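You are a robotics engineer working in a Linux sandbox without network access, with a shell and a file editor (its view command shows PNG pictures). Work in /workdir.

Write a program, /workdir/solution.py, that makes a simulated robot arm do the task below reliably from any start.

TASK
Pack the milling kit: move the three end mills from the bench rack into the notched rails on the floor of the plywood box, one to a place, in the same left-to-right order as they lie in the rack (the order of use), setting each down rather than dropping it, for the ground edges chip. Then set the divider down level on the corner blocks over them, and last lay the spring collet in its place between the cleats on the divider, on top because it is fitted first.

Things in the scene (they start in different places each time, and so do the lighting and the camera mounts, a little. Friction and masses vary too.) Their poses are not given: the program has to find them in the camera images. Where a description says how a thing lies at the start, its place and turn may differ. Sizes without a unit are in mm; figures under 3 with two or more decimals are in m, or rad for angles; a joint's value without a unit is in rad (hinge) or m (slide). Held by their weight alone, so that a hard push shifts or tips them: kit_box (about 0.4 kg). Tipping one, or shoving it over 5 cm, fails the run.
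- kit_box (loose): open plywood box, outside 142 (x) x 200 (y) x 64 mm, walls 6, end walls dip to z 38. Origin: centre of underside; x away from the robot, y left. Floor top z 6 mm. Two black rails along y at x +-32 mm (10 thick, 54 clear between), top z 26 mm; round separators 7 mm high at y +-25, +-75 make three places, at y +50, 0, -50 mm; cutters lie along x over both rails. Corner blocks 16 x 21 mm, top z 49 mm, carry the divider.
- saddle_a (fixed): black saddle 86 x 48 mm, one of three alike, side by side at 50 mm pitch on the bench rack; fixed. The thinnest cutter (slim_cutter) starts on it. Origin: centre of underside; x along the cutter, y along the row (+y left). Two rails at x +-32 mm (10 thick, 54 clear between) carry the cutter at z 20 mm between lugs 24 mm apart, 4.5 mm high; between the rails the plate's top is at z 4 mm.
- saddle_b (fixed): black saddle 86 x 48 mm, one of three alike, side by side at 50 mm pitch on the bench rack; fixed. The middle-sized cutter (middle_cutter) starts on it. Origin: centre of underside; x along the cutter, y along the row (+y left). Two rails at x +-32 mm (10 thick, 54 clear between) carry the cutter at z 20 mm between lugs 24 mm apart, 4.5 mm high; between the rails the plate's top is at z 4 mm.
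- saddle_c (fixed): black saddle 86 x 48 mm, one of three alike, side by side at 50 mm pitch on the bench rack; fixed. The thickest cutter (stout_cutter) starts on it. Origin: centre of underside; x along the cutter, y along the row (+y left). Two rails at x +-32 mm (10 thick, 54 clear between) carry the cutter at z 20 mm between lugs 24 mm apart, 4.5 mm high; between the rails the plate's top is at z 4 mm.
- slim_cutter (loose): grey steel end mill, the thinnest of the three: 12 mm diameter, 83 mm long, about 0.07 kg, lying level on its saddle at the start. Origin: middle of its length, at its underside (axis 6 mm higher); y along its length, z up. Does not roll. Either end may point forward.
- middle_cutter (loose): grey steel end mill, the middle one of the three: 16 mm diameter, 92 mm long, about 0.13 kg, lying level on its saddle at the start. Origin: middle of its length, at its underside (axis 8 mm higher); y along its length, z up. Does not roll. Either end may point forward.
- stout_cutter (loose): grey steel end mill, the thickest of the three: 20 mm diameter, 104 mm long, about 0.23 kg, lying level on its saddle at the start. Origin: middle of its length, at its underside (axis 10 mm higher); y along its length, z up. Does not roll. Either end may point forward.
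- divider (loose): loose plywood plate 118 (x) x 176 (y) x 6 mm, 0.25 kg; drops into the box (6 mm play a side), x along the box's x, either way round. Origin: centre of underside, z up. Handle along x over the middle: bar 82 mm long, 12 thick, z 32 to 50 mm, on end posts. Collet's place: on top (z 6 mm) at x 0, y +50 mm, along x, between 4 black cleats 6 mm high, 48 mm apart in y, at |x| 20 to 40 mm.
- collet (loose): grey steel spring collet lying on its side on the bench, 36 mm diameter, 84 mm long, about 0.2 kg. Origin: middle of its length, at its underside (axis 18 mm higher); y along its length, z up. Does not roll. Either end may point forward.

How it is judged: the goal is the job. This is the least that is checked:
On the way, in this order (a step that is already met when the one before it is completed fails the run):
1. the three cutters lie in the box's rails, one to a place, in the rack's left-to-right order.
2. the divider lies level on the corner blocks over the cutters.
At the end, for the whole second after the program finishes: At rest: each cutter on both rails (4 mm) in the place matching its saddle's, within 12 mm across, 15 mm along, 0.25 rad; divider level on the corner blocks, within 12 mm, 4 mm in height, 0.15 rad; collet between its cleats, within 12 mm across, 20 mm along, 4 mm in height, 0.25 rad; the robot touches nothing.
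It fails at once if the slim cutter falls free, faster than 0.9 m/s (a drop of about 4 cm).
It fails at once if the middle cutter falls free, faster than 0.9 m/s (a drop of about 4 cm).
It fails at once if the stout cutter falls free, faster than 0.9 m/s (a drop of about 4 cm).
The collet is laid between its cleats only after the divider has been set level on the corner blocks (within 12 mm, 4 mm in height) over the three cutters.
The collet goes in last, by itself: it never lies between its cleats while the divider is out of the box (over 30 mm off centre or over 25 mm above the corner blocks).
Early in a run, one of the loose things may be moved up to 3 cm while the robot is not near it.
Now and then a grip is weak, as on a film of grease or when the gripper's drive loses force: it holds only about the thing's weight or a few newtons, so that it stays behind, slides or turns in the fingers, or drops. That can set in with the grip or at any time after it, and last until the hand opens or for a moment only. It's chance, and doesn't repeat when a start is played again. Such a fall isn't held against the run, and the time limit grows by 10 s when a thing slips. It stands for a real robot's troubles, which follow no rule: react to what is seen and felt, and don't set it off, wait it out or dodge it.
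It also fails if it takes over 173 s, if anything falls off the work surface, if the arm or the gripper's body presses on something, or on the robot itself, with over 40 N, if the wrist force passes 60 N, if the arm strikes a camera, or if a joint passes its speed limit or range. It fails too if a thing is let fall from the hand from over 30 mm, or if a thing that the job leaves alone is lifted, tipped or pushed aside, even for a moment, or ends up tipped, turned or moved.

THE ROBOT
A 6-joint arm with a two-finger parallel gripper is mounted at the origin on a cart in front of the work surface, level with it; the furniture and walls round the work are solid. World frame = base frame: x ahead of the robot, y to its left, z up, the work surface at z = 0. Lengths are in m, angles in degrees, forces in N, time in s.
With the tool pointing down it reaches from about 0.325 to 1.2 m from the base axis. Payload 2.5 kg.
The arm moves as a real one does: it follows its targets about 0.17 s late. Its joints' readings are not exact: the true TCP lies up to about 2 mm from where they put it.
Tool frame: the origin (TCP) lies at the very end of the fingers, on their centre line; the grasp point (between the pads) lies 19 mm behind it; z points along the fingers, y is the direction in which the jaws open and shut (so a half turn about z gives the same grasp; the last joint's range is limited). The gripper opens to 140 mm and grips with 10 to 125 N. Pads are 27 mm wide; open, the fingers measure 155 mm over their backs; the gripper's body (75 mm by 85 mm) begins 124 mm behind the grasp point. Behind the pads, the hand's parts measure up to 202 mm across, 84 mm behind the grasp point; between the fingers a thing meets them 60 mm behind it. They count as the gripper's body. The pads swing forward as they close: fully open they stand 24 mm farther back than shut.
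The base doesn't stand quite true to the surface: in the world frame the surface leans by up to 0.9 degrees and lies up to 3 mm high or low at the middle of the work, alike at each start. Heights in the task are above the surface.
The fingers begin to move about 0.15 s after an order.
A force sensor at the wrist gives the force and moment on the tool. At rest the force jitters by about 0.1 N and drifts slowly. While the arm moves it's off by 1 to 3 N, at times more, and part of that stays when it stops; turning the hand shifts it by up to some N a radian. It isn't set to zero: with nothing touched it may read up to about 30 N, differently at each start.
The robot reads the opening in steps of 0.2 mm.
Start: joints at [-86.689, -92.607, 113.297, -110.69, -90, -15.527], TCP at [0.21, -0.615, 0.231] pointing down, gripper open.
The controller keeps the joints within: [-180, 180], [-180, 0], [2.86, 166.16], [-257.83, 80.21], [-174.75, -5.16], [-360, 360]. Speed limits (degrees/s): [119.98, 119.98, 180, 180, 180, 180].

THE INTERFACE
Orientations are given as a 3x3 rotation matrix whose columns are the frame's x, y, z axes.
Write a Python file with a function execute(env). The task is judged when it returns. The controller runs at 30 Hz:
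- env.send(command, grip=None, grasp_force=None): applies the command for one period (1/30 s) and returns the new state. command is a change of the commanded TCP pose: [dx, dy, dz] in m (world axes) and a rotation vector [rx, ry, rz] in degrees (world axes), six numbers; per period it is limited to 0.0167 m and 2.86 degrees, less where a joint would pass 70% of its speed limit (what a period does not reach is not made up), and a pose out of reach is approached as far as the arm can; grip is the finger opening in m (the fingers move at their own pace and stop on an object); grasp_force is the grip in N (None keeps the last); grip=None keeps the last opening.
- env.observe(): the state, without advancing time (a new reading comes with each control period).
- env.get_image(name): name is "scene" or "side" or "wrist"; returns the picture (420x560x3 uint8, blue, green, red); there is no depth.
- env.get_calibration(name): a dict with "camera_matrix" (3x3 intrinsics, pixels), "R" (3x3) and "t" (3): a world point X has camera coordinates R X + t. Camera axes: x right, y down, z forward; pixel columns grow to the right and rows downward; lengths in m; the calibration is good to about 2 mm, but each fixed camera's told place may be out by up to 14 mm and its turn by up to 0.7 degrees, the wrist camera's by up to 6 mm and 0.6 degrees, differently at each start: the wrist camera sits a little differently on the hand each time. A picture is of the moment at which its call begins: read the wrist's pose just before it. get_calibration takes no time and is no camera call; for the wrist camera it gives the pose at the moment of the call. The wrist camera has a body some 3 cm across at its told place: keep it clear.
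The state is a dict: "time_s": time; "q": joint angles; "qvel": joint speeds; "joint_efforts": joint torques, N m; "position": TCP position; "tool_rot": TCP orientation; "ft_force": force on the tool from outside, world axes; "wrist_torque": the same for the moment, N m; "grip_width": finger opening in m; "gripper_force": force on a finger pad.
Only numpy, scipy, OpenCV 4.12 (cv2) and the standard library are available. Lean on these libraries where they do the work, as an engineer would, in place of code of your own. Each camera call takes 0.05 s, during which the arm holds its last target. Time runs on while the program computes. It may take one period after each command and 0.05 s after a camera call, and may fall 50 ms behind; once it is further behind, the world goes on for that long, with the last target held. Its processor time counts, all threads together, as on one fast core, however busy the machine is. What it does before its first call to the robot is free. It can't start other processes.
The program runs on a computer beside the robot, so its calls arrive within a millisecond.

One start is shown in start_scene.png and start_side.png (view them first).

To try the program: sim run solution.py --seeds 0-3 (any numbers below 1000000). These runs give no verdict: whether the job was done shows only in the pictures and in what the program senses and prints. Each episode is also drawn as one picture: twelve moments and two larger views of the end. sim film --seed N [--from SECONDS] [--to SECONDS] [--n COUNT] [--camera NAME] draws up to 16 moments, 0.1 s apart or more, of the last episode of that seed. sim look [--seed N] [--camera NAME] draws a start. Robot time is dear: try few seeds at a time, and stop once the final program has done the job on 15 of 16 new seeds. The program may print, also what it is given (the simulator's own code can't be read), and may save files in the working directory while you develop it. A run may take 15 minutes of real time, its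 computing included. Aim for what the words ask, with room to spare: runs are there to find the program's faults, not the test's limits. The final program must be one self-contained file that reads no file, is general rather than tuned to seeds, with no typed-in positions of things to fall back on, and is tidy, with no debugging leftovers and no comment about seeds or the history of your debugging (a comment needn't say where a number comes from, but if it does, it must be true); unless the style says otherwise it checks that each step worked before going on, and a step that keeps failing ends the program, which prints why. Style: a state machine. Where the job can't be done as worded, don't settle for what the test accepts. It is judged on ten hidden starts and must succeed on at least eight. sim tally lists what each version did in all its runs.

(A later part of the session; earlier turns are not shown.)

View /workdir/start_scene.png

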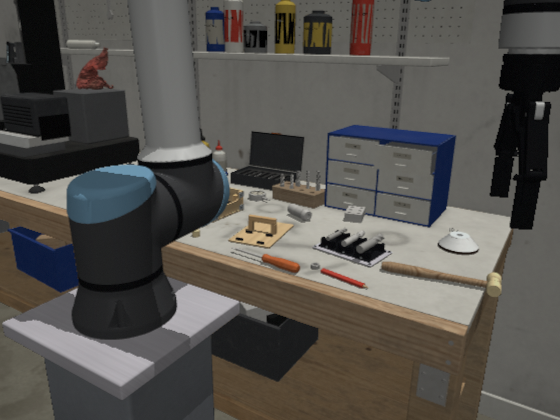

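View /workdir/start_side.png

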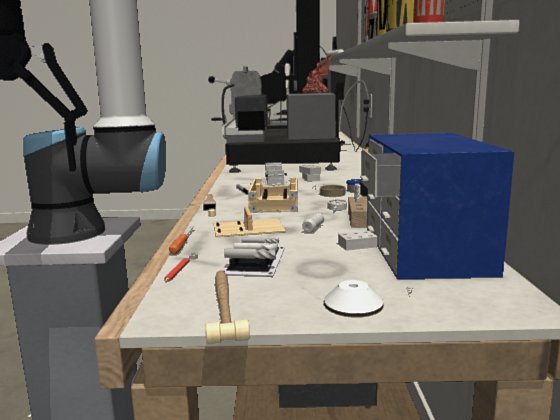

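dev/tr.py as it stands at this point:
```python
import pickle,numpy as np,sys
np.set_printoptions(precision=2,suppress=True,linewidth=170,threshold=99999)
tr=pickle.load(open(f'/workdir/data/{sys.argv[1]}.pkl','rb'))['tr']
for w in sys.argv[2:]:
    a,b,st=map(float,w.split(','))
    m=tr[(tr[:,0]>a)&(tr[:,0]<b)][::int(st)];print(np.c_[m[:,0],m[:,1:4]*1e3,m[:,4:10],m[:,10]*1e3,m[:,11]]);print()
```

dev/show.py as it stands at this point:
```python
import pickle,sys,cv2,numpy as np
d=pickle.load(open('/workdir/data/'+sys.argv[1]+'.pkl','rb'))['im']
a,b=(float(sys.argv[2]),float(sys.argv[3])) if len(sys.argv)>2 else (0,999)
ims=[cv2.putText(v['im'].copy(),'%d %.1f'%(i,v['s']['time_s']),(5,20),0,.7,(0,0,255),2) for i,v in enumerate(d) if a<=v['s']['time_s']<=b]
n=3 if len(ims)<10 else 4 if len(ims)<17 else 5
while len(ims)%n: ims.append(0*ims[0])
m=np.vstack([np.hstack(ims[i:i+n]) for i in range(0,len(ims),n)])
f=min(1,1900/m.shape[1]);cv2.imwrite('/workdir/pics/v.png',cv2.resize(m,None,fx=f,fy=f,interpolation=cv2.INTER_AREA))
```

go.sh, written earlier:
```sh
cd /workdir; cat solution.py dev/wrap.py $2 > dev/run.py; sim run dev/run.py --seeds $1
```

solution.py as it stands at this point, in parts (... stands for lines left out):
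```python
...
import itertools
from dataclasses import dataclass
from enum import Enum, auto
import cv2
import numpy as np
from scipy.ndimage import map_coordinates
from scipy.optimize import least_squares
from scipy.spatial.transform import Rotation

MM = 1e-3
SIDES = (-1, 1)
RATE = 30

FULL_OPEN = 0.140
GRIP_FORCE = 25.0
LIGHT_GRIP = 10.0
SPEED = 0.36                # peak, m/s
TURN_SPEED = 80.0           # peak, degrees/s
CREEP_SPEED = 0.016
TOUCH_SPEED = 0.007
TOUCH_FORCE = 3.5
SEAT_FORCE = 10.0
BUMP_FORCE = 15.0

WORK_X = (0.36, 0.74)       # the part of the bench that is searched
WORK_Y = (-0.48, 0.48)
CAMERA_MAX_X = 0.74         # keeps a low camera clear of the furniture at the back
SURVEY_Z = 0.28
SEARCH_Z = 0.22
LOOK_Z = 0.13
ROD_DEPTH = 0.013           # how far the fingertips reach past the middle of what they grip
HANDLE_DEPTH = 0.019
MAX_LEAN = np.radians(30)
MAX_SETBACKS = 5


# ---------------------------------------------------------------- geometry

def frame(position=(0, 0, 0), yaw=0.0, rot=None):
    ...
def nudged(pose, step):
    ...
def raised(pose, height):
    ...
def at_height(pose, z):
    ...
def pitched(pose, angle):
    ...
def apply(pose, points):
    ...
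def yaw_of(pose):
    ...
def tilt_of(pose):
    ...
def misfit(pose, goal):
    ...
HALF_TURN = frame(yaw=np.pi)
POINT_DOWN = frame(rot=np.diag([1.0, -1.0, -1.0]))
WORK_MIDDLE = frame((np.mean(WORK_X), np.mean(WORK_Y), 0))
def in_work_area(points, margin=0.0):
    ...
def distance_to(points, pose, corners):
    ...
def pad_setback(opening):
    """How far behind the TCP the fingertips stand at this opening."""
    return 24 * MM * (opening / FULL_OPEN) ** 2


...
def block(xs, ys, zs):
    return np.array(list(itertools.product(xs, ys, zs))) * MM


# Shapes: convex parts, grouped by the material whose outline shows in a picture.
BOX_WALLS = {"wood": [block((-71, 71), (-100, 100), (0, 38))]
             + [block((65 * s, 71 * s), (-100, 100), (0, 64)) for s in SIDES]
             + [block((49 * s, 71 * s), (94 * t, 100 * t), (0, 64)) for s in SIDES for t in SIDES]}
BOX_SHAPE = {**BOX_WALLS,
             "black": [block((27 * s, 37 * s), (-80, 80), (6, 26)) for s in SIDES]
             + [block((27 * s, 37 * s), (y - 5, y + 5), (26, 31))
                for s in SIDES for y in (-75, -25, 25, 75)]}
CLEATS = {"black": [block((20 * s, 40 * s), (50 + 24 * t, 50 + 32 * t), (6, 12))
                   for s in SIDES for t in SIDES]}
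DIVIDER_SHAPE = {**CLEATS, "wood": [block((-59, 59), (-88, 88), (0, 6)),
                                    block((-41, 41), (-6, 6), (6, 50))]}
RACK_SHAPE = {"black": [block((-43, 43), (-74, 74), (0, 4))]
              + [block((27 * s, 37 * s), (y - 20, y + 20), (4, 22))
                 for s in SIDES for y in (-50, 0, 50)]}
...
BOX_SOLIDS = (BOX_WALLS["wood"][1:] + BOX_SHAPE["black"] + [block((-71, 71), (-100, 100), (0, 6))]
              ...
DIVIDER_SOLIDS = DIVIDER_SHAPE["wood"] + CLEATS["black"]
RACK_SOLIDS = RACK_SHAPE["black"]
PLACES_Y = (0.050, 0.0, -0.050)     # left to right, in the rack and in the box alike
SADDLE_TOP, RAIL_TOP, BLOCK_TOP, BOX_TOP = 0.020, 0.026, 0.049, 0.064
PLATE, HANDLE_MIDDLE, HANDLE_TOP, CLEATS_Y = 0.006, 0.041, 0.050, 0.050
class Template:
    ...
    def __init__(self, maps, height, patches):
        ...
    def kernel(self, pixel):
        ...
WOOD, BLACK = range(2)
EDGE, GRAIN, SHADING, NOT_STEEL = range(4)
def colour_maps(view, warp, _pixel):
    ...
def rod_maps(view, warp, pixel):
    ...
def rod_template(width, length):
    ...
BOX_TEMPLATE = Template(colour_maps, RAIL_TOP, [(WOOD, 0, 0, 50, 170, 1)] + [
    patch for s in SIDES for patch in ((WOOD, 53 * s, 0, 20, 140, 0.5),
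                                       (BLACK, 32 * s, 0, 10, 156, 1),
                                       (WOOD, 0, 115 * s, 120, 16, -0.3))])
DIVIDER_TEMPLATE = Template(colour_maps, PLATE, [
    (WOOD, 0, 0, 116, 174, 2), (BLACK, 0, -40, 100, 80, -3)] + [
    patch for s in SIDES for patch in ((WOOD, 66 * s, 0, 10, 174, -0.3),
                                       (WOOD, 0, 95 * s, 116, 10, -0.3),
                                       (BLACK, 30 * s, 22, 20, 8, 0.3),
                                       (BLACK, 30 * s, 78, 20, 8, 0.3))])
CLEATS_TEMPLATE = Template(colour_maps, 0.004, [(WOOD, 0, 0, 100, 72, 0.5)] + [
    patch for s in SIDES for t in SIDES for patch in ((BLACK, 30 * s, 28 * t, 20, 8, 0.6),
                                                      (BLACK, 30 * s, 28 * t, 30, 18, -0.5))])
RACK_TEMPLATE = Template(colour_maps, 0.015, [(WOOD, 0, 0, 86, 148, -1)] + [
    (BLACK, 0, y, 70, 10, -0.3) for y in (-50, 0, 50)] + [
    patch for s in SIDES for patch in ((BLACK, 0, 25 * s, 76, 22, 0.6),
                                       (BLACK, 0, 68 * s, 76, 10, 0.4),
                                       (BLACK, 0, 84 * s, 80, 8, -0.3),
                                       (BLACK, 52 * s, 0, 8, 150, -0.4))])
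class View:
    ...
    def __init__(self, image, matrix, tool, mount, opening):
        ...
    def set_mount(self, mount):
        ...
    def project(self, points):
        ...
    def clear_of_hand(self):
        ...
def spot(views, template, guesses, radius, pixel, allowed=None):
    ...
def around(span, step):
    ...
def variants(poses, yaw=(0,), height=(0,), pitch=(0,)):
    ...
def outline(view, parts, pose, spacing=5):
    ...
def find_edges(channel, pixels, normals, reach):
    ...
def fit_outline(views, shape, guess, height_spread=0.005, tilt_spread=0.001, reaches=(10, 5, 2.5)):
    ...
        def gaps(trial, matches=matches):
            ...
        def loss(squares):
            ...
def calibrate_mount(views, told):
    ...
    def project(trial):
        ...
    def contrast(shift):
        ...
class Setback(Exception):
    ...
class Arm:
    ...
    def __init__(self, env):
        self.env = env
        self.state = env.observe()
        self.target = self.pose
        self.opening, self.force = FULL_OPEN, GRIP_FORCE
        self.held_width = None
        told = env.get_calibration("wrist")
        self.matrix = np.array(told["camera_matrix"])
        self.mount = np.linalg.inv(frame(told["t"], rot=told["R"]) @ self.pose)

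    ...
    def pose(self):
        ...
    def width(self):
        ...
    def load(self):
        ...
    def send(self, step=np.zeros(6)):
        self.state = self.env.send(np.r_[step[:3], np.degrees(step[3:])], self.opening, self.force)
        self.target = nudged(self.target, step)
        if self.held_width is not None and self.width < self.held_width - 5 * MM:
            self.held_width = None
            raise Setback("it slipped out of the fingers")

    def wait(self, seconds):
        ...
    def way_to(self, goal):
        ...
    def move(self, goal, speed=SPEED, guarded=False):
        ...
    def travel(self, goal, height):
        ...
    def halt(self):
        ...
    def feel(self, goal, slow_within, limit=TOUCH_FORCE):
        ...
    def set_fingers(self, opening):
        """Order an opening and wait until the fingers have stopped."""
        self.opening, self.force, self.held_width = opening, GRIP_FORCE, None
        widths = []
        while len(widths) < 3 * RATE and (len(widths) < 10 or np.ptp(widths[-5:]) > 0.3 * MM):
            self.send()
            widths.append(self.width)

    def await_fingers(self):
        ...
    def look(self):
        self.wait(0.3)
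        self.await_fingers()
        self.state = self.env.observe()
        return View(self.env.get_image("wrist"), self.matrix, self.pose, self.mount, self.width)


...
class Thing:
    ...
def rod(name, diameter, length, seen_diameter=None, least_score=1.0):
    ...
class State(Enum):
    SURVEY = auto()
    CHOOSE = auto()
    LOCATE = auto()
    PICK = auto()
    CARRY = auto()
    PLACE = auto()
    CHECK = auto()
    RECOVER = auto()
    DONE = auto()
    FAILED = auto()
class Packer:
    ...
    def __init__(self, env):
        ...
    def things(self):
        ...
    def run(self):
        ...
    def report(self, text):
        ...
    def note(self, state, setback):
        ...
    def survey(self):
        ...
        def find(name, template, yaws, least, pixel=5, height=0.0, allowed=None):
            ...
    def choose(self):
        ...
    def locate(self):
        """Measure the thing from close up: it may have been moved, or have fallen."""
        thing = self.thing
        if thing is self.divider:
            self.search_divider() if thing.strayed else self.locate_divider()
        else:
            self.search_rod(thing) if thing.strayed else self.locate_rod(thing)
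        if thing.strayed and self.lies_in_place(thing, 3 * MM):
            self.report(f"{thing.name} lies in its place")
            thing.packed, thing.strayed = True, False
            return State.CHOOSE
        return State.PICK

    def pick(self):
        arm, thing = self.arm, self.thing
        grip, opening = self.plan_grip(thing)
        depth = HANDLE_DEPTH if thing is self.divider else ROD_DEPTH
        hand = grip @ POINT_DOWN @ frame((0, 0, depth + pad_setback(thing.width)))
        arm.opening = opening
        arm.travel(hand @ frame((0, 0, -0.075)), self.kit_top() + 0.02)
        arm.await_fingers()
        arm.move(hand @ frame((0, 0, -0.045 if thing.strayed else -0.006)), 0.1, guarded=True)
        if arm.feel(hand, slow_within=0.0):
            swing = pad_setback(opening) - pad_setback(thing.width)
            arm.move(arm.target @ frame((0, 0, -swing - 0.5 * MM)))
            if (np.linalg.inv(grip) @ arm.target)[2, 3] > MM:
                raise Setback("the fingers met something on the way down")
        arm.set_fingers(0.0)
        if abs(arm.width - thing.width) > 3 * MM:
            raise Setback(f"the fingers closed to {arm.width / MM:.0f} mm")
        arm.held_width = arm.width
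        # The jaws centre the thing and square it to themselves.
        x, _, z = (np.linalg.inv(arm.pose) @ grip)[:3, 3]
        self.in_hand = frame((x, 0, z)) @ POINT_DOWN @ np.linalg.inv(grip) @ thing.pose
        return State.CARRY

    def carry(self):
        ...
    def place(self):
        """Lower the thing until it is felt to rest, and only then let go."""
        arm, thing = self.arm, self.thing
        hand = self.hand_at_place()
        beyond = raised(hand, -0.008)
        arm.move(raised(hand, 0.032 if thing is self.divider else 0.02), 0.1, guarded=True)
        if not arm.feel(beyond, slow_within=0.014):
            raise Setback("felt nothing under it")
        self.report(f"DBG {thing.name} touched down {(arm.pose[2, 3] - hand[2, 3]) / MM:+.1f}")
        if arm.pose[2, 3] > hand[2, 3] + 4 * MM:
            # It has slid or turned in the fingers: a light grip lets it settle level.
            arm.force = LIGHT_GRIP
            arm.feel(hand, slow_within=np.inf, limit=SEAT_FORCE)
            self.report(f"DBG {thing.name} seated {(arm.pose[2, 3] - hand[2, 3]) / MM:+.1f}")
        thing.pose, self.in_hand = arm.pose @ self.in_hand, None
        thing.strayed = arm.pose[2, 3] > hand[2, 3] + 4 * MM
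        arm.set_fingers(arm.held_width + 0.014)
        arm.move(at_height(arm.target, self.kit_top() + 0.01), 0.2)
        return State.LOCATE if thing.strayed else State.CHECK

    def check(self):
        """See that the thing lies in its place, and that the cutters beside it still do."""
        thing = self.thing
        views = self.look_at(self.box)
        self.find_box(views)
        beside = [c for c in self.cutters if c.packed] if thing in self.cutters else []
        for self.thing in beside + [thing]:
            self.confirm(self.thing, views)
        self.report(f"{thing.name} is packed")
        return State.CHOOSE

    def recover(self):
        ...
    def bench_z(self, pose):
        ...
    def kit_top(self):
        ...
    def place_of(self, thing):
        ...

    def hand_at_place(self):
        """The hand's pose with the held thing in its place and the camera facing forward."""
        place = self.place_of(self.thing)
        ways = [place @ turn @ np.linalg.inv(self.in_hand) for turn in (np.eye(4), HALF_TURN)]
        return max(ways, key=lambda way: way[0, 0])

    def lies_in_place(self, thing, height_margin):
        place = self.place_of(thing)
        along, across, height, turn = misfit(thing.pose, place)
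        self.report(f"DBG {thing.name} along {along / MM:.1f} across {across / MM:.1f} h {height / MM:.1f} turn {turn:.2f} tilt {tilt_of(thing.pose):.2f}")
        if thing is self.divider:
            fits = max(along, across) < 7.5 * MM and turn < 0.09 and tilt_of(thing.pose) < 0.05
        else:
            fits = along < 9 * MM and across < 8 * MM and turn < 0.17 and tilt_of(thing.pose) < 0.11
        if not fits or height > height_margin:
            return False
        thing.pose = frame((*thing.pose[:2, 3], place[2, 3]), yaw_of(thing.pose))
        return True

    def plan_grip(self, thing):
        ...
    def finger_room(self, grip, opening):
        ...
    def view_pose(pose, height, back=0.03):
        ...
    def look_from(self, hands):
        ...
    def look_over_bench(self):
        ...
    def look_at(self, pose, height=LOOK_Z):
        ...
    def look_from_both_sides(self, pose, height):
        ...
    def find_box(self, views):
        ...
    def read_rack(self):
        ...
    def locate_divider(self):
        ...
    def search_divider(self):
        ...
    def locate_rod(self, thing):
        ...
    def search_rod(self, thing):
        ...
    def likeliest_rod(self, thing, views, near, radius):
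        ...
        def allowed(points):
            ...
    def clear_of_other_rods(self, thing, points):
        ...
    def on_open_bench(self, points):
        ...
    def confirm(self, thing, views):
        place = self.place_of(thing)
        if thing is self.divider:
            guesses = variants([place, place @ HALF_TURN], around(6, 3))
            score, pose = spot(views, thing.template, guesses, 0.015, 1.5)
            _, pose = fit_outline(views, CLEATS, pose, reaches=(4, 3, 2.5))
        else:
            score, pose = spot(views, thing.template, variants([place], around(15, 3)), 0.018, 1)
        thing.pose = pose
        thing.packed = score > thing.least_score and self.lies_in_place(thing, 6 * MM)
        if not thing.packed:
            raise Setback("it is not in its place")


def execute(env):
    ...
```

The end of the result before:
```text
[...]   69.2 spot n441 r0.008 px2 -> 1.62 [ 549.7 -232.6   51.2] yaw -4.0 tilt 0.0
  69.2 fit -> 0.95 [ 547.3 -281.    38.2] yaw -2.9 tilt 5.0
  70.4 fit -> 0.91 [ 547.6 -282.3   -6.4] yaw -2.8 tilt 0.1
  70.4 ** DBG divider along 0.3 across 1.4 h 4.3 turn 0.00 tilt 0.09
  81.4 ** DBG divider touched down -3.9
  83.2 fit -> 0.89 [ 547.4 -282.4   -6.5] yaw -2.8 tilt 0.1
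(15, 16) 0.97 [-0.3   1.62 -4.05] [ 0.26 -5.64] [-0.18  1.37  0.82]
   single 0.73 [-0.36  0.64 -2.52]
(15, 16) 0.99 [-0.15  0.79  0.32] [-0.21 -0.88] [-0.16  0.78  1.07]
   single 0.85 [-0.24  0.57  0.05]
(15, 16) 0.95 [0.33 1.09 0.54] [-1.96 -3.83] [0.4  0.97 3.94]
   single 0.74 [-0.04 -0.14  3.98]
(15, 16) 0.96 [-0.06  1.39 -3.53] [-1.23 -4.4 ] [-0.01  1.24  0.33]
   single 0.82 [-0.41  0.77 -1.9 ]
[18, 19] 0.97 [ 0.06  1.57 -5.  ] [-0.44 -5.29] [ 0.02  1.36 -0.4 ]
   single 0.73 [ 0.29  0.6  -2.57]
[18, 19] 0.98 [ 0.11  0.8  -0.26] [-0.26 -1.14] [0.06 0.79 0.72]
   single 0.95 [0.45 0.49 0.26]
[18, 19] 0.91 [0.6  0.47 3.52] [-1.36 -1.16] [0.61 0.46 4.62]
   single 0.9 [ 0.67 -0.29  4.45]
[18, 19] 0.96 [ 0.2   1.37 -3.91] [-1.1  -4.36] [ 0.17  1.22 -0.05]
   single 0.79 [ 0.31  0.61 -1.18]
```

```bash
cd /workdir; python3 dev/tr.py r09645_0 59.3,59.7,1; python3 - <<'E'
import pickle,numpy as np
for k in ('r09645_0','r17275_0','r27500_0','r16330_0'):
    tr=pickle.load(open(f'data/{k}.pkl','rb'))['tr'];print(k)
    for i in range(5,len(tr)):
        if tr[i-4,11]>15 and tr[i,11]>0 and abs(tr[i,11]-tr[i-1,11])>.7 and abs(tr[i,3]-tr[i-3,3])+abs(tr[i,2]-tr[i-3,2])>.002: print('  ',np.round([tr[i,0],tr[i,3]*1e3,tr[i-1,11],tr[i,11],tr[i,10]*1e3],2))
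E
sim film --seed 7 --from 71 --to 76 --n 6 --camera side; python3 dev/show.py r09645_0 15 47
```

View /workdir/pics/v.png

```text
[[ 59.32 472.18 -68.57 120.81  -5.99   8.77  -1.08   0.33   0.16   0.08  11.22  24.76]
 [ 59.35 472.45 -69.37 121.36  -6.07   8.74  -1.54   0.32   0.16   0.07  11.22  24.76]
 [ 59.38 472.79 -70.5  121.69  -5.56   9.38  -1.32   0.34   0.15   0.08  11.22  24.76]
 [ 59.42 473.3  -71.98 121.91  -5.66   9.71  -0.98   0.34   0.15   0.07  11.22  24.76]
 [ 59.45 473.9  -73.8  122.02  -6.07   9.01  -0.88   0.33   0.16   0.07  11.22  24.76]
 [ 59.48 474.65 -75.95 122.15  -5.09   9.08   0.19   0.25  -0.13   0.07  11.22  24.8 ]
 [ 59.52 475.53 -78.46 122.24  -5.33   8.99  -0.76   0.29  -0.05   0.06  11.22  23.36]
 [ 59.55 476.56 -81.3  122.29  -6.71   8.17  -2.86   0.29   0.2    0.05  10.76  27.37]
 [ 59.58 477.67 -84.48 122.3   -7.17   9.69  -3.15   0.33   0.19   0.05  10.76  27.38]
 [ 59.62 478.93 -88.   122.34  -5.46   9.12  -1.66   0.33   0.16   0.03  10.76  27.38]
 [ 59.65 480.26 -91.81 122.32  -4.64   8.34  -2.89   0.32   0.15   0.03  10.76  27.38]
 [ 59.68 481.78 -95.96 122.39  -4.84   8.78  -2.4    0.32   0.16   0.01  10.76  27.38]]

r09645_0
   [ 16.35 106.29  24.3   23.46  19.01]
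   [ 16.38 105.72  23.46  22.07  19.01]
   [ 16.42 105.23  22.07  26.6   18.78]
   [ 59.52 122.24  24.8   23.36  11.22]
   [ 59.55 122.29  23.36  27.37  10.76]
r17275_0
   [55.84 26.76 25.41 24.17 14.88]
   [55.88 28.37 24.17 22.88 15.11]
   [ 73.89 114.57  23.89  22.35  11.22]
   [ 73.92 112.04  22.35  26.8   10.99]
r27500_0
   [31.38 33.52 24.49 25.82 18.78]
   [ 82.88 131.99  24.27  34.02  35.49]
   [ 82.92 131.97  34.02  32.27  35.49]
r16330_0
picture: /workdir/pics/part_0_7.png
```

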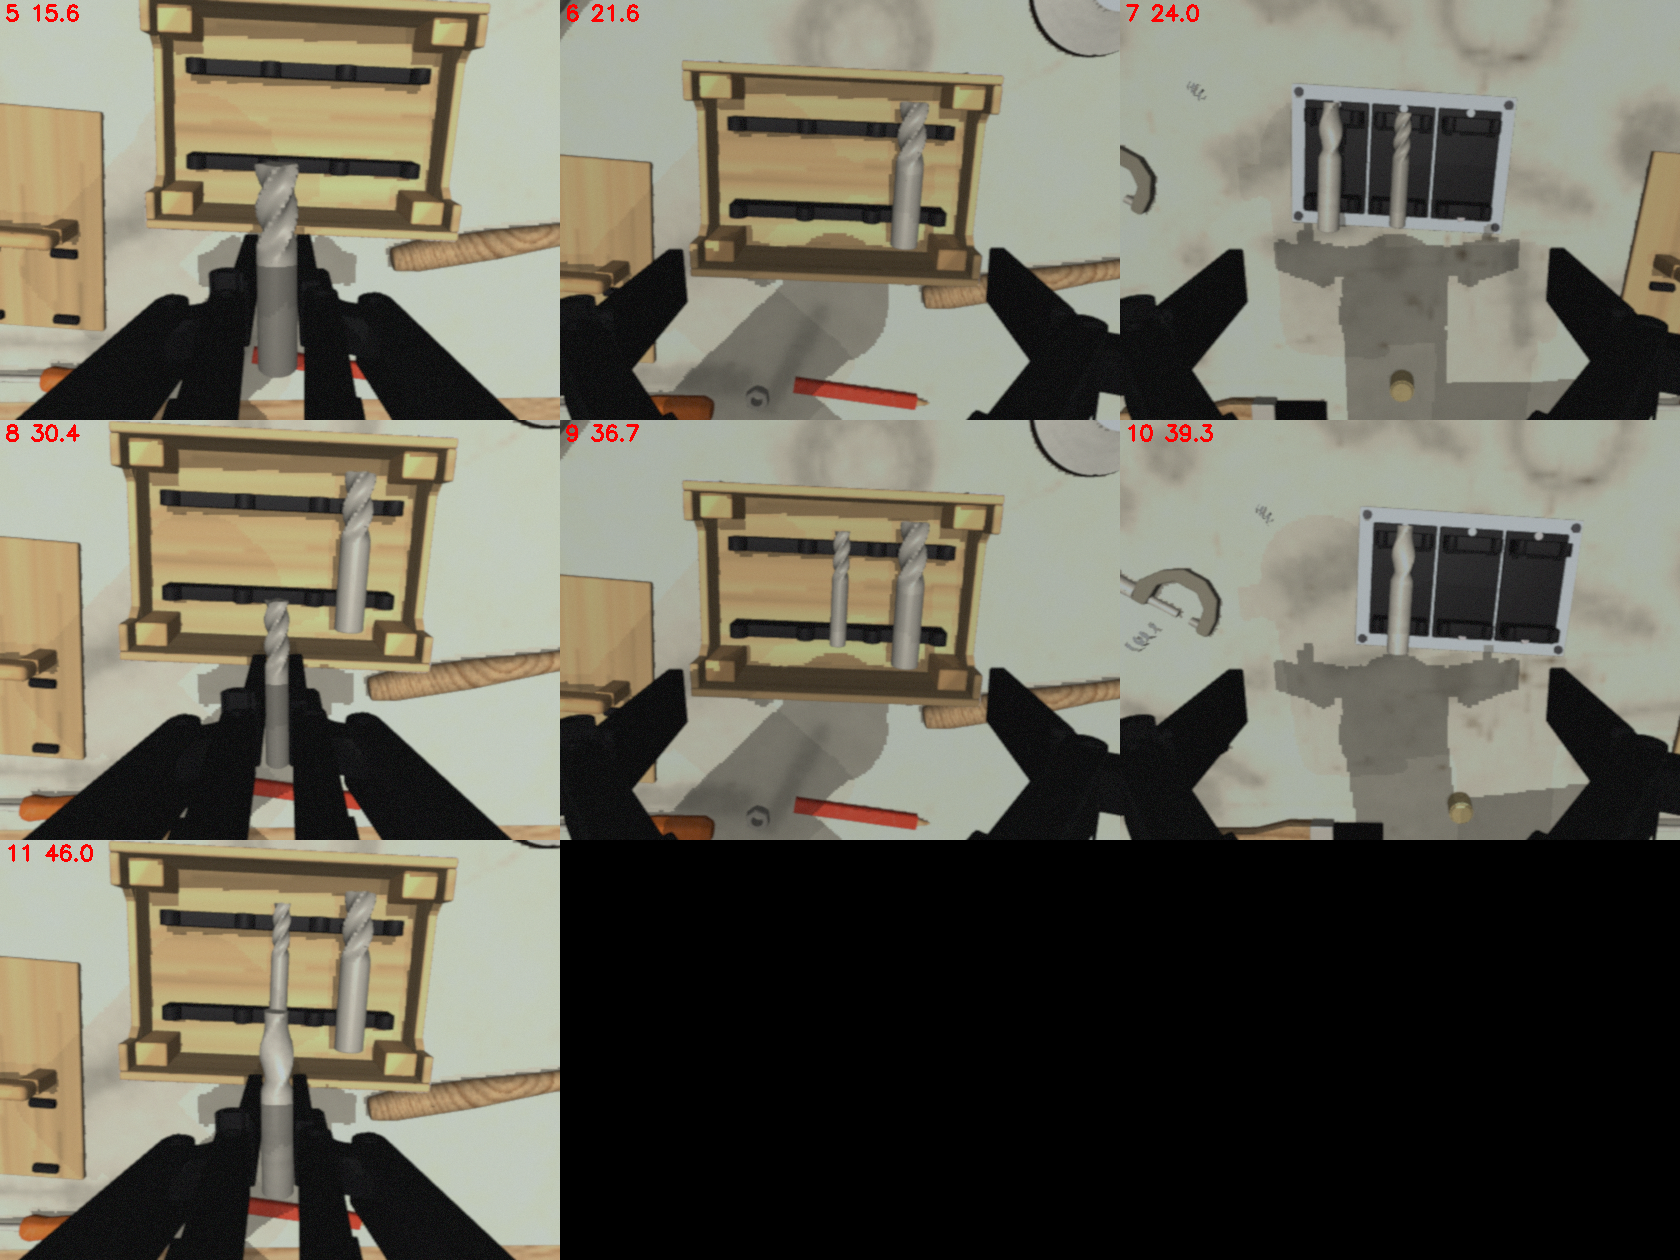

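```bash
cd /workdir; python3 - <<'E'
s=open('solution.py').read()
def rep(a,b,n=1):
    global s
    assert s.count(a)>=1,a
    s=s.replace(a,b)
rep("block((20 * s, 40 * s), (50 + 24 * t, 50 + 32 * t), (6, 12))","block((20.3 * s, 39.7 * s), (50 + 24.3 * t, 50 + 31.7 * t), (6, 11.5))")
rep('''    """How far behind the TCP the fingertips stand at this opening."""
    return 24 * MM * (opening / FULL_OPEN) ** 2''','''    """How far behind the TCP the fingertips stand: they swing on 100 mm links."""
    return 0.1 - np.sqrt(0.1 ** 2 - (opening / 2 - 5 * MM) ** 2)''')
rep("LIGHT_GRIP = 10.0\n","")
rep("SEAT_FORCE = 10.0","SEAT_FORCE = 14.0")
rep("ROD_DEPTH = 0.013 ","HEIGHT_TRIM = 0.004         # touch finds surfaces this much higher than the camera puts them\nROD_DEPTH = 0.015 ")
rep("HANDLE_DEPTH = 0.019","HANDLE_DEPTH = 0.022")
rep("        return View(self.env.get_image(\"wrist\"), self.matrix, self.pose, self.mount, self.width)",
"        tool = raised(self.pose, HEIGHT_TRIM)\n        return View(self.env.get_image(\"wrist\"), self.matrix, tool, self.mount, self.width)")
rep("self.opening, self.force = FULL_OPEN, GRIP_FORCE","self.opening = FULL_OPEN")
rep("self.opening, self.force)","self.opening, GRIP_FORCE)")
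rep("self.opening, self.force, self.held_width = opening, GRIP_FORCE, None","self.opening, self.held_width = opening, None")
a=s.index("        arm.move(hand @ frame((0, 0, -0.045 if");b=s.index("        arm.set_fingers(0.0)")
s=s[:a]+'''        arm.move(hand @ frame((0, 0, -0.04 if thing.strayed else -0.006)), 0.1, guarded=True)
        # The pads swing forward as they close: feel that there is room for that beneath them.
        room = pad_setback(opening) - pad_setback(thing.width) + 1.5 * MM
        arm.feel(hand @ frame((0, 0, room)), slow_within=0.0)
        arm.move(arm.target @ frame((0, 0, -room)))
        if (np.linalg.inv(grip) @ arm.target)[2, 3] > 2 * MM:
            raise Setback("the fingers met something on the way down")
'''+s[b:]
a=s.index("        if arm.pose[2, 3] > hand[2, 3] + 4 * MM:");b=s.index("    def check(")
s=s[:a]+'''        if arm.pose[2, 3] > hand[2, 3] + 6 * MM:
            # It has slid or turned in the fingers: pressing on brings it level.
            arm.feel(hand, slow_within=np.inf, limit=SEAT_FORCE)
            self.report(f"DBG {thing.name} seated {(arm.pose[2, 3] - hand[2, 3]) / MM:+.1f}")
        thing.pose, thing.strayed, self.in_hand = arm.pose @ self.in_hand, False, None
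        arm.set_fingers(arm.held_width + 0.014)
        arm.move(at_height(arm.target, self.kit_top() + 0.01), 0.2)
        return State.CHECK

'''+s[b:]
rep("self.lies_in_place(thing, 3 * MM)","self.lies_in_place(thing)")
rep("self.lies_in_place(thing, 6 * MM)","self.lies_in_place(thing)")
rep("def lies_in_place(self, thing, height_margin):","def lies_in_place(self, thing):")
rep("height > height_margin","height > 4 * MM")
rep('''            fits = max(along, across) < 7.5 * MM and turn < 0.09 and tilt_of(thing.pose) < 0.05''',
'''            # Near a wall it might rest on the rim: only a measured lean can rule that out.
            play = 7.5 * MM if thing.strayed else 5 * MM
            fits = max(along, across) < play and turn < 0.09 and tilt_of(thing.pose) < 0.05''')
open('solution.py','w').write(s)
E
bash dev/go.sh 20-27 | grep -v "along\|is packed"
```

```text
seed 20: ran (98.46 s, 3.74 s of it while the program computed)
  peaks (forces smoothed over 0.04 s; joint_speed as a share of its limit): {'wrist_N': 24.73, 'joint_speed': 0.49}
  printed:
      20.0 s  DBG stout cutter touched down +0.2
      28.8 s  CARRY slim cutter: it slipped out of the fingers
      47.1 s  DBG slim cutter touched down +7.2
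      48.5 s  DBG slim cutter seated +4.4
      64.5 s  DBG middle cutter touched down +0.1
      79.3 s  DBG divider touched down +0.0
      95.1 s  DBG collet touched down -2.4
    log r13732_0
seed 21: ran (85.81 s, 2.11 s of it while the program computed)
  peaks (forces smoothed over 0.04 s; joint_speed as a share of its limit): {'wrist_N': 11.83, 'joint_speed': 0.6}
  printed:
      20.7 s  DBG slim cutter touched down -0.5
      36.1 s  DBG middle cutter touched down -0.6
      52.0 s  DBG stout cutter touched down -0.6
      66.8 s  DBG divider touched down +0.5
      82.5 s  DBG collet touched down +1.3
    log r22734_0
seed 22: ran (91.91 s, 2.11 s of it while the program computed)
  peaks (forces smoothed over 0.04 s; joint_speed as a share of its limit): {'wrist_N': 12.33, 'joint_speed': 0.62}
  printed:
      22.5 s  DBG stout cutter touched down -0.5
      39.4 s  DBG middle cutter touched down -0.7
      56.8 s  DBG slim cutter touched down -0.6
      71.6 s  DBG divider touched down -0.2
      88.5 s  DBG collet touched down -2.6
    log r16981_0
seed 23: ran (85.33 s, 2.26 s of it while the program computed)
  peaks (forces smoothed over 0.04 s; joint_speed as a share of its limit): {'wrist_N': 13.83, 'joint_speed': 0.58}
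  printed:
      20.9 s  DBG middle cutter touched down -0.7
      36.6 s  DBG slim cutter touched down -0.6
      52.7 s  DBG stout cutter touched down -0.7
      67.3 s  DBG divider touched down +0.4
      82.0 s  DBG collet touched down -1.9
    log r18667_0
seed 24: ran (89.55 s, 2.25 s of it while the program computed)
  peaks (forces smoothed over 0.04 s; joint_speed as a share of its limit): {'wrist_N': 10.51, 'joint_speed': 0.58}
  printed:
      22.7 s  DBG middle cutter touched down -1.1
      38.9 s  DBG stout cutter touched down -1.1
      55.6 s  DBG slim cutter touched down -0.9
      70.5 s  DBG divider touched down -0.2
      86.2 s  DBG collet touched down -2.1
    log r12998_0
seed 25: ran (89.96 s, 2.42 s of it while the program computed)
  peaks (forces smoothed over 0.04 s; joint_speed as a share of its limit): {'wrist_N': 41.31, 'joint_speed': 0.6}
  printed:
      22.3 s  DBG stout cutter touched down -0.3
      38.4 s  DBG middle cutter touched down -0.2
      55.0 s  DBG slim cutter touched down -0.1
      64.2 s  CARRY divider: bumped into something
      71.2 s  DBG divider touched down +0.2
      86.6 s  DBG collet touched down +2.2
    log r17495_0
seed 26: ran (85.03 s, 1.66 s of it while the program computed)
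  peaks (forces smoothed over 0.04 s; joint_speed as a share of its limit): {'wrist_N': 12.01, 'joint_speed': 0.43}
  printed:
      20.1 s  DBG stout cutter touched down -0.2
      36.4 s  DBG slim cutter touched down -0.3
      52.8 s  DBG middle cutter touched down -0.3
      67.4 s  DBG divider touched down -0.1
      81.6 s  DBG collet touched down -1.9
    log r33822_0
seed 27: stopped at 53.88 s: the force at the wrist passed 60 N (53.88 s, 2.84 s of it while the program computed)
  peaks (forces smoothed over 0.04 s; joint_speed as a share of its limit): {'wrist_N': 60.88, 'joint_speed': 0.32}
  printed:
      21.7 s  DBG stout cutter touched down -0.3
      37.9 s  DBG middle cutter touched down -0.4
      40.0 s  CHECK middle cutter: it is not in its place
    log r25261_0
seed 20 drawn, picture: /workdir/pics/film_22_20.png
seed 21 drawn, picture: /workdir/pics/film_22_21.png
seed 22 drawn, picture: /workdir/pics/film_22_22.png
seed 23 drawn, picture: /workdir/pics/film_22_23.png
seed 24 drawn, picture: /workdir/pics/film_22_24.png
seed 25 drawn, picture: /workdir/pics/film_22_25.png
seed 26 drawn, picture: /workdir/pics/film_22_26.png
seed 27 drawn, picture: /workdir/pics/film_22_27.png
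8 run
```

```bash
cd /workdir; awk '$1>37' data/r25261_0.log; python3 dev/tr.py r25261_0 50.5,54,3 ; awk '$1>58 && $1<66' data/r17495_0.log; python3 dev/tr.py r17495_0 62.5,65,2; awk '$1>24 && $1<52' data/r13732_0.log;python3 dev/show.py r25261_0 30 60; mv pics/v.png pics/w.png; python3 dev/show.py r13732_0 24 52
```

View /workdir/pics/w.png

View /workdir/pics/v.png

```text
  37.9 ** DBG middle cutter touched down -0.4
  40.0 spot n11 r0.05 px3 -> 2.73 [588.2 252.4  -1. ] yaw -3.8 tilt 0.0
  40.0 fit -> 0.85 [588.2 252.2  -1.7] yaw -3.8 tilt 0.1
  40.0 spot n11 r0.018 px1 -> 1.78 [592.5 303.   34.3] yaw -3.8 tilt 0.1
  40.0 ** DBG stout cutter along 1.0 across 1.0 h 0.0 turn 0.00 tilt 0.00
  40.0 spot n11 r0.018 px1 -> 1.65 [575.2 254.   32.3] yaw -3.8 tilt 0.1
  40.0 ** DBG middle cutter along 13.0 across 1.0 h 0.0 turn 0.00 tilt 0.00
  40.0 ** CHECK middle cutter: it is not in its place
  41.9 spot n93 r0.14 px2 -> 1.75 [594.  298.3  66.3] yaw -6.0 tilt 0.0
  41.9 spot n7 r0.004 px2 -> 0.00 [589.6 294.8   6.3] yaw -6.0 tilt 0.0
  41.9 spot n7 r0.004 px2 -> 0.01 [597.5 293.9  51.3] yaw -6.0 tilt 0.0
  41.9 spot n7 r0.004 px2 -> -1.20 [598.4 301.9  96.3] yaw -6.0 tilt 0.0
  44.5 spot n336 r0.022 px1.5 -> 1.42 [601.7 300.5  51.3] yaw -6.0 tilt 0.0
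  44.5 spot n125 r0.006 px1 -> 1.43 [600.8 301.6  51.3] yaw -4.0 tilt 0.0
  44.5 spot n45 r0.004 px1 -> 1.44 [600.8 301.6  51.3] yaw -5.0 tilt 4.0
  44.5 ** DBG middle cutter along 9.4 across 50.1 h 19.0 turn 0.02 tilt 0.07
  52.3 spot n11 r0.05 px3 -> 3.17 [588.2 252.2  -1.7] yaw -3.8 tilt 0.1
  52.3 fit -> 0.82 [588.2 252.4  -1. ] yaw -3.8 tilt 0.0
[[ 50.52 601.55 301.4   37.9   -2.86  -0.08  -0.12   0.02   0.28  -0.02  18.32  25.13]
 [ 50.62 601.53 301.45  41.55  -2.75  -0.09  -0.64   0.03   0.28  -0.01  18.32  25.13]
 [ 50.73 601.58 301.43  46.55  -3.18  -0.16   0.28   0.02   0.27  -0.01  18.32  25.13]
 [ 50.83 601.71 301.46  51.4   -2.58  -0.32   0.89   0.02   0.27  -0.    18.32  25.14]
 [ 50.92 601.72 301.5   54.6   -2.41  -0.55   0.07   0.01   0.27  -0.01  18.32  25.13]
 [ 51.02 601.5  301.4   58.17  -2.44  -0.69  -0.92   0.02   0.28  -0.    18.32  25.13]
 [ 51.12 601.44 301.38  66.21  -2.18  -0.32  -0.6    0.     0.28  -0.01  18.32  25.13]
 [ 51.23 601.57 301.42  78.06  -2.98  -0.54  -0.34   0.01   0.26  -0.01  18.32  25.13]
 [ 51.33 601.83 301.48  90.06  -2.48   0.04   0.12   0.02   0.27  -0.01  18.32  25.13]
 [ 51.42 601.88 301.42  97.92  -2.     0.64   1.58   0.07   0.19  -0.01  18.32  25.13]
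 [ 51.52 599.33 299.78 101.33  -1.08   0.94   0.64   0.13   0.11  -0.01  18.32  25.13]
 [ 51.62 591.63 294.66 103.45  -1.67  -0.07  -0.4    0.13   0.11  -0.    18.32  25.12]
 [ 51.73 579.02 286.12 105.92  -0.74   0.04  -0.74   0.07   0.12   0.    18.32  25.12]
 [ 51.83 563.62 275.74 108.77  -3.53  -0.38   0.74   0.     0.16  -0.01  18.32  25.11]
 [ 51.92 548.53 265.65 111.42  -2.35  -0.37  -0.16  -0.07   0.22  -0.01  18.32  25.12]
 [ 52.02 537.11 258.03 113.48  -3.61  -0.91   0.98  -0.12   0.24  -0.01  18.32  25.12]
 [ 52.12 531.09 254.13 114.4   -2.8   -0.17   0.1   -0.08   0.18  -0.01  18.32  25.11]
 [ 52.23 529.   252.78 114.74  -2.65  -0.04   0.14  -0.03   0.09  -0.    18.32  25.11]
 [ 52.38 528.15 252.27 114.83  -2.27  -0.08   0.07   0.     0.06  -0.01  18.32  25.11]
 [ 52.48 528.57 252.18 114.7   -3.44   0.14   0.28   0.01   0.18   0.    18.32  25.12]
 [ 52.58 532.86 252.2  113.76  -3.26  -0.14   0.12  -0.     0.25  -0.    18.32  25.12]
 [ 52.67 542.87 252.27 111.76  -3.18  -0.03   0.74   0.01   0.19  -0.    18.32  25.13]
 [ 52.77 556.93 252.32 108.96  -2.77   1.5    0.45   0.01   0.07  -0.01  18.32  25.14]
 [ 52.88 571.11 252.33 105.94  -1.75  -0.08   0.63   0.01  -0.09  -0.    18.32  25.14]
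 [ 52.98 581.35 252.32 103.68  -1.79  -0.27  -0.24  -0.    -0.13  -0.01  18.32  25.14]
 [ 53.08 585.96 252.3  102.21  -2.22  -0.55  -0.06  -0.    -0.05  -0.    18.32  25.14]
 [ 53.17 587.54 252.31  99.73  -2.24  -0.28   0.31   0.01   0.02  -0.01  18.32  25.14]
 [ 53.27 588.07 252.35  95.25  -2.55  -0.15   0.63   0.     0.05  -0.    18.32  25.14]
 [ 53.38 588.19 252.36  88.59  -2.85  -0.41   0.54   0.01   0.06  -0.01  18.32  25.14]
 [ 53.48 588.23 252.37  80.3   -2.79   0.07   0.35  -0.01   0.05  -0.01  18.32  25.14]
 [ 53.58 588.25 252.32  71.06  -3.16  -0.32  -0.4   -0.     0.06  -0.01  18.32  25.14]
 [ 53.67 588.17 252.34  61.73  -2.83  -0.54   0.38   0.01   0.06  -0.    18.32  25.14]
 [ 53.77 588.14 252.36  53.18  -6.62   0.17  11.26   0.06   0.82   0.01  18.32  26.19]]

  59.2 spot n13 r0.05 px3 -> 2.24 [651.7  -8.7   0. ] yaw 84.0 tilt 0.0
  59.2 fit -> 1.00 [653.6  -7.7  -1.6] yaw 85.5 tilt 0.0
  64.2 ** CARRY divider: bumped into something
[[ 62.52 653.65  -7.72  22.92   0.82  -5.74   0.91   0.16   0.02  -0.08  35.95   0.  ]
 [ 62.59 653.67  -7.74  22.11   0.59  -6.01   0.74   0.16   0.03  -0.08  35.95   0.  ]
 [ 62.66 653.63  -7.73  21.14   1.01  -6.33   0.29   0.17   0.02  -0.08  35.95   0.  ]
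 [ 62.73 653.62  -7.73  20.12   1.07  -6.53   1.     0.17   0.03  -0.09  35.95   0.  ]
 [ 62.79 653.62  -7.72  19.1    0.88  -5.95   0.71   0.17   0.02  -0.08  35.95   0.  ]
 [ 62.86 653.62  -7.72  18.05   1.19  -5.87   0.73   0.17   0.03  -0.08  35.95   0.  ]
 [ 62.92 653.6   -7.71  16.98   1.32  -5.37   0.73   0.16   0.01  -0.08  35.95   0.  ]
 [ 62.99 653.57  -7.66  16.06   0.99  -6.1    0.47   0.16   0.02  -0.08  35.95   0.  ]
 [ 63.06 653.54  -7.72  15.51   0.83  -6.03   0.34   0.17   0.01  -0.08  35.95   0.  ]
 [ 63.12 653.58  -7.73  15.29   0.72  -6.23   0.36   0.17   0.02  -0.09  35.95   0.  ]
 [ 63.19 653.55  -7.73  15.26   0.8   -6.07   0.45   0.17   0.01  -0.09  35.95   0.  ]
 [ 63.26 653.53  -7.72  15.63   0.5   -6.13   0.06   0.17   0.01  -0.08  35.95   0.  ]
 [ 63.33 653.57  -7.72  16.28   0.33  -6.18   0.4    0.16   0.02  -0.08  35.95   0.  ]
 [ 63.39 653.62  -7.7   16.86   0.47  -5.91   0.56   0.17   0.02  -0.09  35.95   0.  ]
 [ 63.46 653.67  -7.71  17.22   0.89  -5.99   0.5    0.16   0.01  -0.08  33.66   0.  ]
 [ 63.52 653.61  -7.71  17.3    0.76  -6.03   0.43   0.17   0.01  -0.08  17.86   0.  ]
 [ 63.59 652.39  -7.66  17.34 -25.17  -4.15  28.85   0.79   8.76  -0.07  11.22  24.29]
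 [ 63.66 652.38  -7.65  17.34 -23.95  -4.95  25.85   0.54   8.36  -0.07  11.22  24.29]
 [ 63.73 652.38  -7.63  17.33 -23.66  -4.93  25.53   0.54   8.26  -0.07  11.22  24.29]
 [ 63.79 652.39  -7.61  17.36 -23.34  -4.97  24.97   0.51   8.15  -0.06  11.22  24.28]
 [ 63.86 652.33  -7.6   17.45 -17.05  -6.36  13.14   0.11   6.1   -0.06  11.22  24.26]
 [ 63.92 652.22  -7.5   17.92  -7.9   -5.99   0.3    0.15   2.94  -0.08  11.22  24.22]
 [ 63.99 652.4   -7.52  18.6   -3.96  -6.15  -2.13   0.18   1.79  -0.09  10.99  24.34]
 [ 64.06 652.12  -7.52  18.08  -2.31  -5.96  -1.1    0.18   1.05  -0.11  10.99  24.62]
 [ 64.12 652.02  -7.52  17.77  -2.79  -5.88   0.85   0.22   1.1   -0.09  10.99  24.92]
 [ 64.19 651.91  -7.49  17.55  -3.43  -5.63   1.81   0.25   1.18  -0.09  10.99  25.18]
 [ 64.26 651.84  -7.53  17.46  -3.68  -5.71   2.47   0.27   1.24  -0.08  10.99  25.36]
 [ 64.33 651.87  -7.51  17.48  -2.51  -5.77   2.17   0.21   0.91  -0.09  10.99  25.31]
 [ 64.39 651.85  -7.5   17.5   -1.29  -5.93   1.16   0.14   0.49  -0.1   10.99  25.18]
 [ 64.46 651.83  -7.51  17.48  -0.82  -6.01   0.82   0.14   0.31  -0.09  10.99  25.12]
 [ 64.53 651.82  -7.47  17.48  -0.64  -6.04   0.74   0.12   0.25  -0.09  10.99  25.1 ]
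 [ 64.59 651.86  -7.5   17.51  -0.43  -6.15   0.62   0.12   0.2   -0.09  10.99  25.09]
 [ 64.66 651.81  -7.48  17.53   0.1   -6.06   0.06   0.12  -0.01  -0.08  10.99  24.98]
 [ 64.72 651.77  -7.46  17.96   0.9   -6.14  -1.99   0.14  -0.17  -0.09  10.99  24.65]
 [ 64.79 651.58  -7.42  19.11   0.88  -5.89  -2.98   0.18   0.01  -0.08  10.99  24.52]
 [ 64.86 651.51  -7.37  21.3    1.03  -6.58  -2.66   0.18  -0.    -0.09  10.99  24.52]
 [ 64.92 651.58  -7.4   24.35   0.9   -6.15  -3.22   0.18  -0.02  -0.08  10.99  24.53]
 [ 64.99 651.6   -7.41  27.73   0.97  -6.4   -2.47   0.17  -0.01  -0.08  10.99  24.53]]

  24.7 spot n11 r0.025 px1.5 -> 1.72 [551.4 217.   30.3] yaw -3.1 tilt 0.0
  24.7 spot n7 r0.006 px1 -> 1.71 [549.4 217.1  30.3] yaw -3.1 tilt 0.0
  28.8 ** CARRY slim cutter: it slipped out of the fingers
  31.2 spot n93 r0.14 px2 -> 1.80 [555.2 211.1  33.6] yaw 0.0 tilt 0.0
  31.2 spot n7 r0.004 px2 -> 0.00 [551.2 207.1 -26.4] yaw 0.0 tilt 0.0
  31.2 spot n7 r0.004 px2 -> 1.82 [553.2 209.1  48.6] yaw 0.0 tilt 0.0
  31.2 spot n7 r0.004 px2 -> 1.73 [553.2 213.1  18.6] yaw 0.0 tilt 0.0
  34.3 spot n336 r0.022 px1.5 -> 1.69 [556.7 211.1  33.6] yaw 0.0 tilt 0.0
  34.3 spot n125 r0.006 px1 -> 1.78 [553.8 211.3  33.8] yaw -2.0 tilt 5.0
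  34.3 spot n45 r0.004 px1 -> 1.79 [553.8 211.3  34.8] yaw -2.0 tilt 5.0
  34.3 ** DBG slim cutter along 115.8 across 455.9 h 5.0 turn 0.21 tilt 0.09
  43.9 spot n11 r0.05 px3 -> 2.89 [ 518.9 -257.8   -2.4] yaw 10.0 tilt 0.1
  43.9 fit -> 0.86 [ 519.1 -257.7   -2.3] yaw 10.0 tilt 0.0
  47.1 ** DBG slim cutter touched down +7.2
  48.5 ** DBG slim cutter seated +4.4
  50.5 spot n11 r0.05 px3 -> 2.70 [ 519.1 -257.7   -2.3] yaw 10.0 tilt 0.0
  50.5 fit -> 0.86 [ 518.8 -257.9   -2.4] yaw 10.0 tilt 0.1
  50.5 spot n11 r0.018 px1 -> 1.49 [ 529.4 -306.8   33.6] yaw 10.0 tilt 0.1
  50.5 ** DBG stout cutter along 2.0 across 0.0 h 0.0 turn 0.00 tilt 0.00
  50.5 spot n11 r0.018 px1 -> 1.60 [ 517.9 -259.1   29.6] yaw 10.0 tilt 0.1
  50.5 ** DBG slim cutter along 1.0 across 1.0 h 0.0 turn 0.00 tilt 0.00
  50.5 ** slim cutter is packed
```

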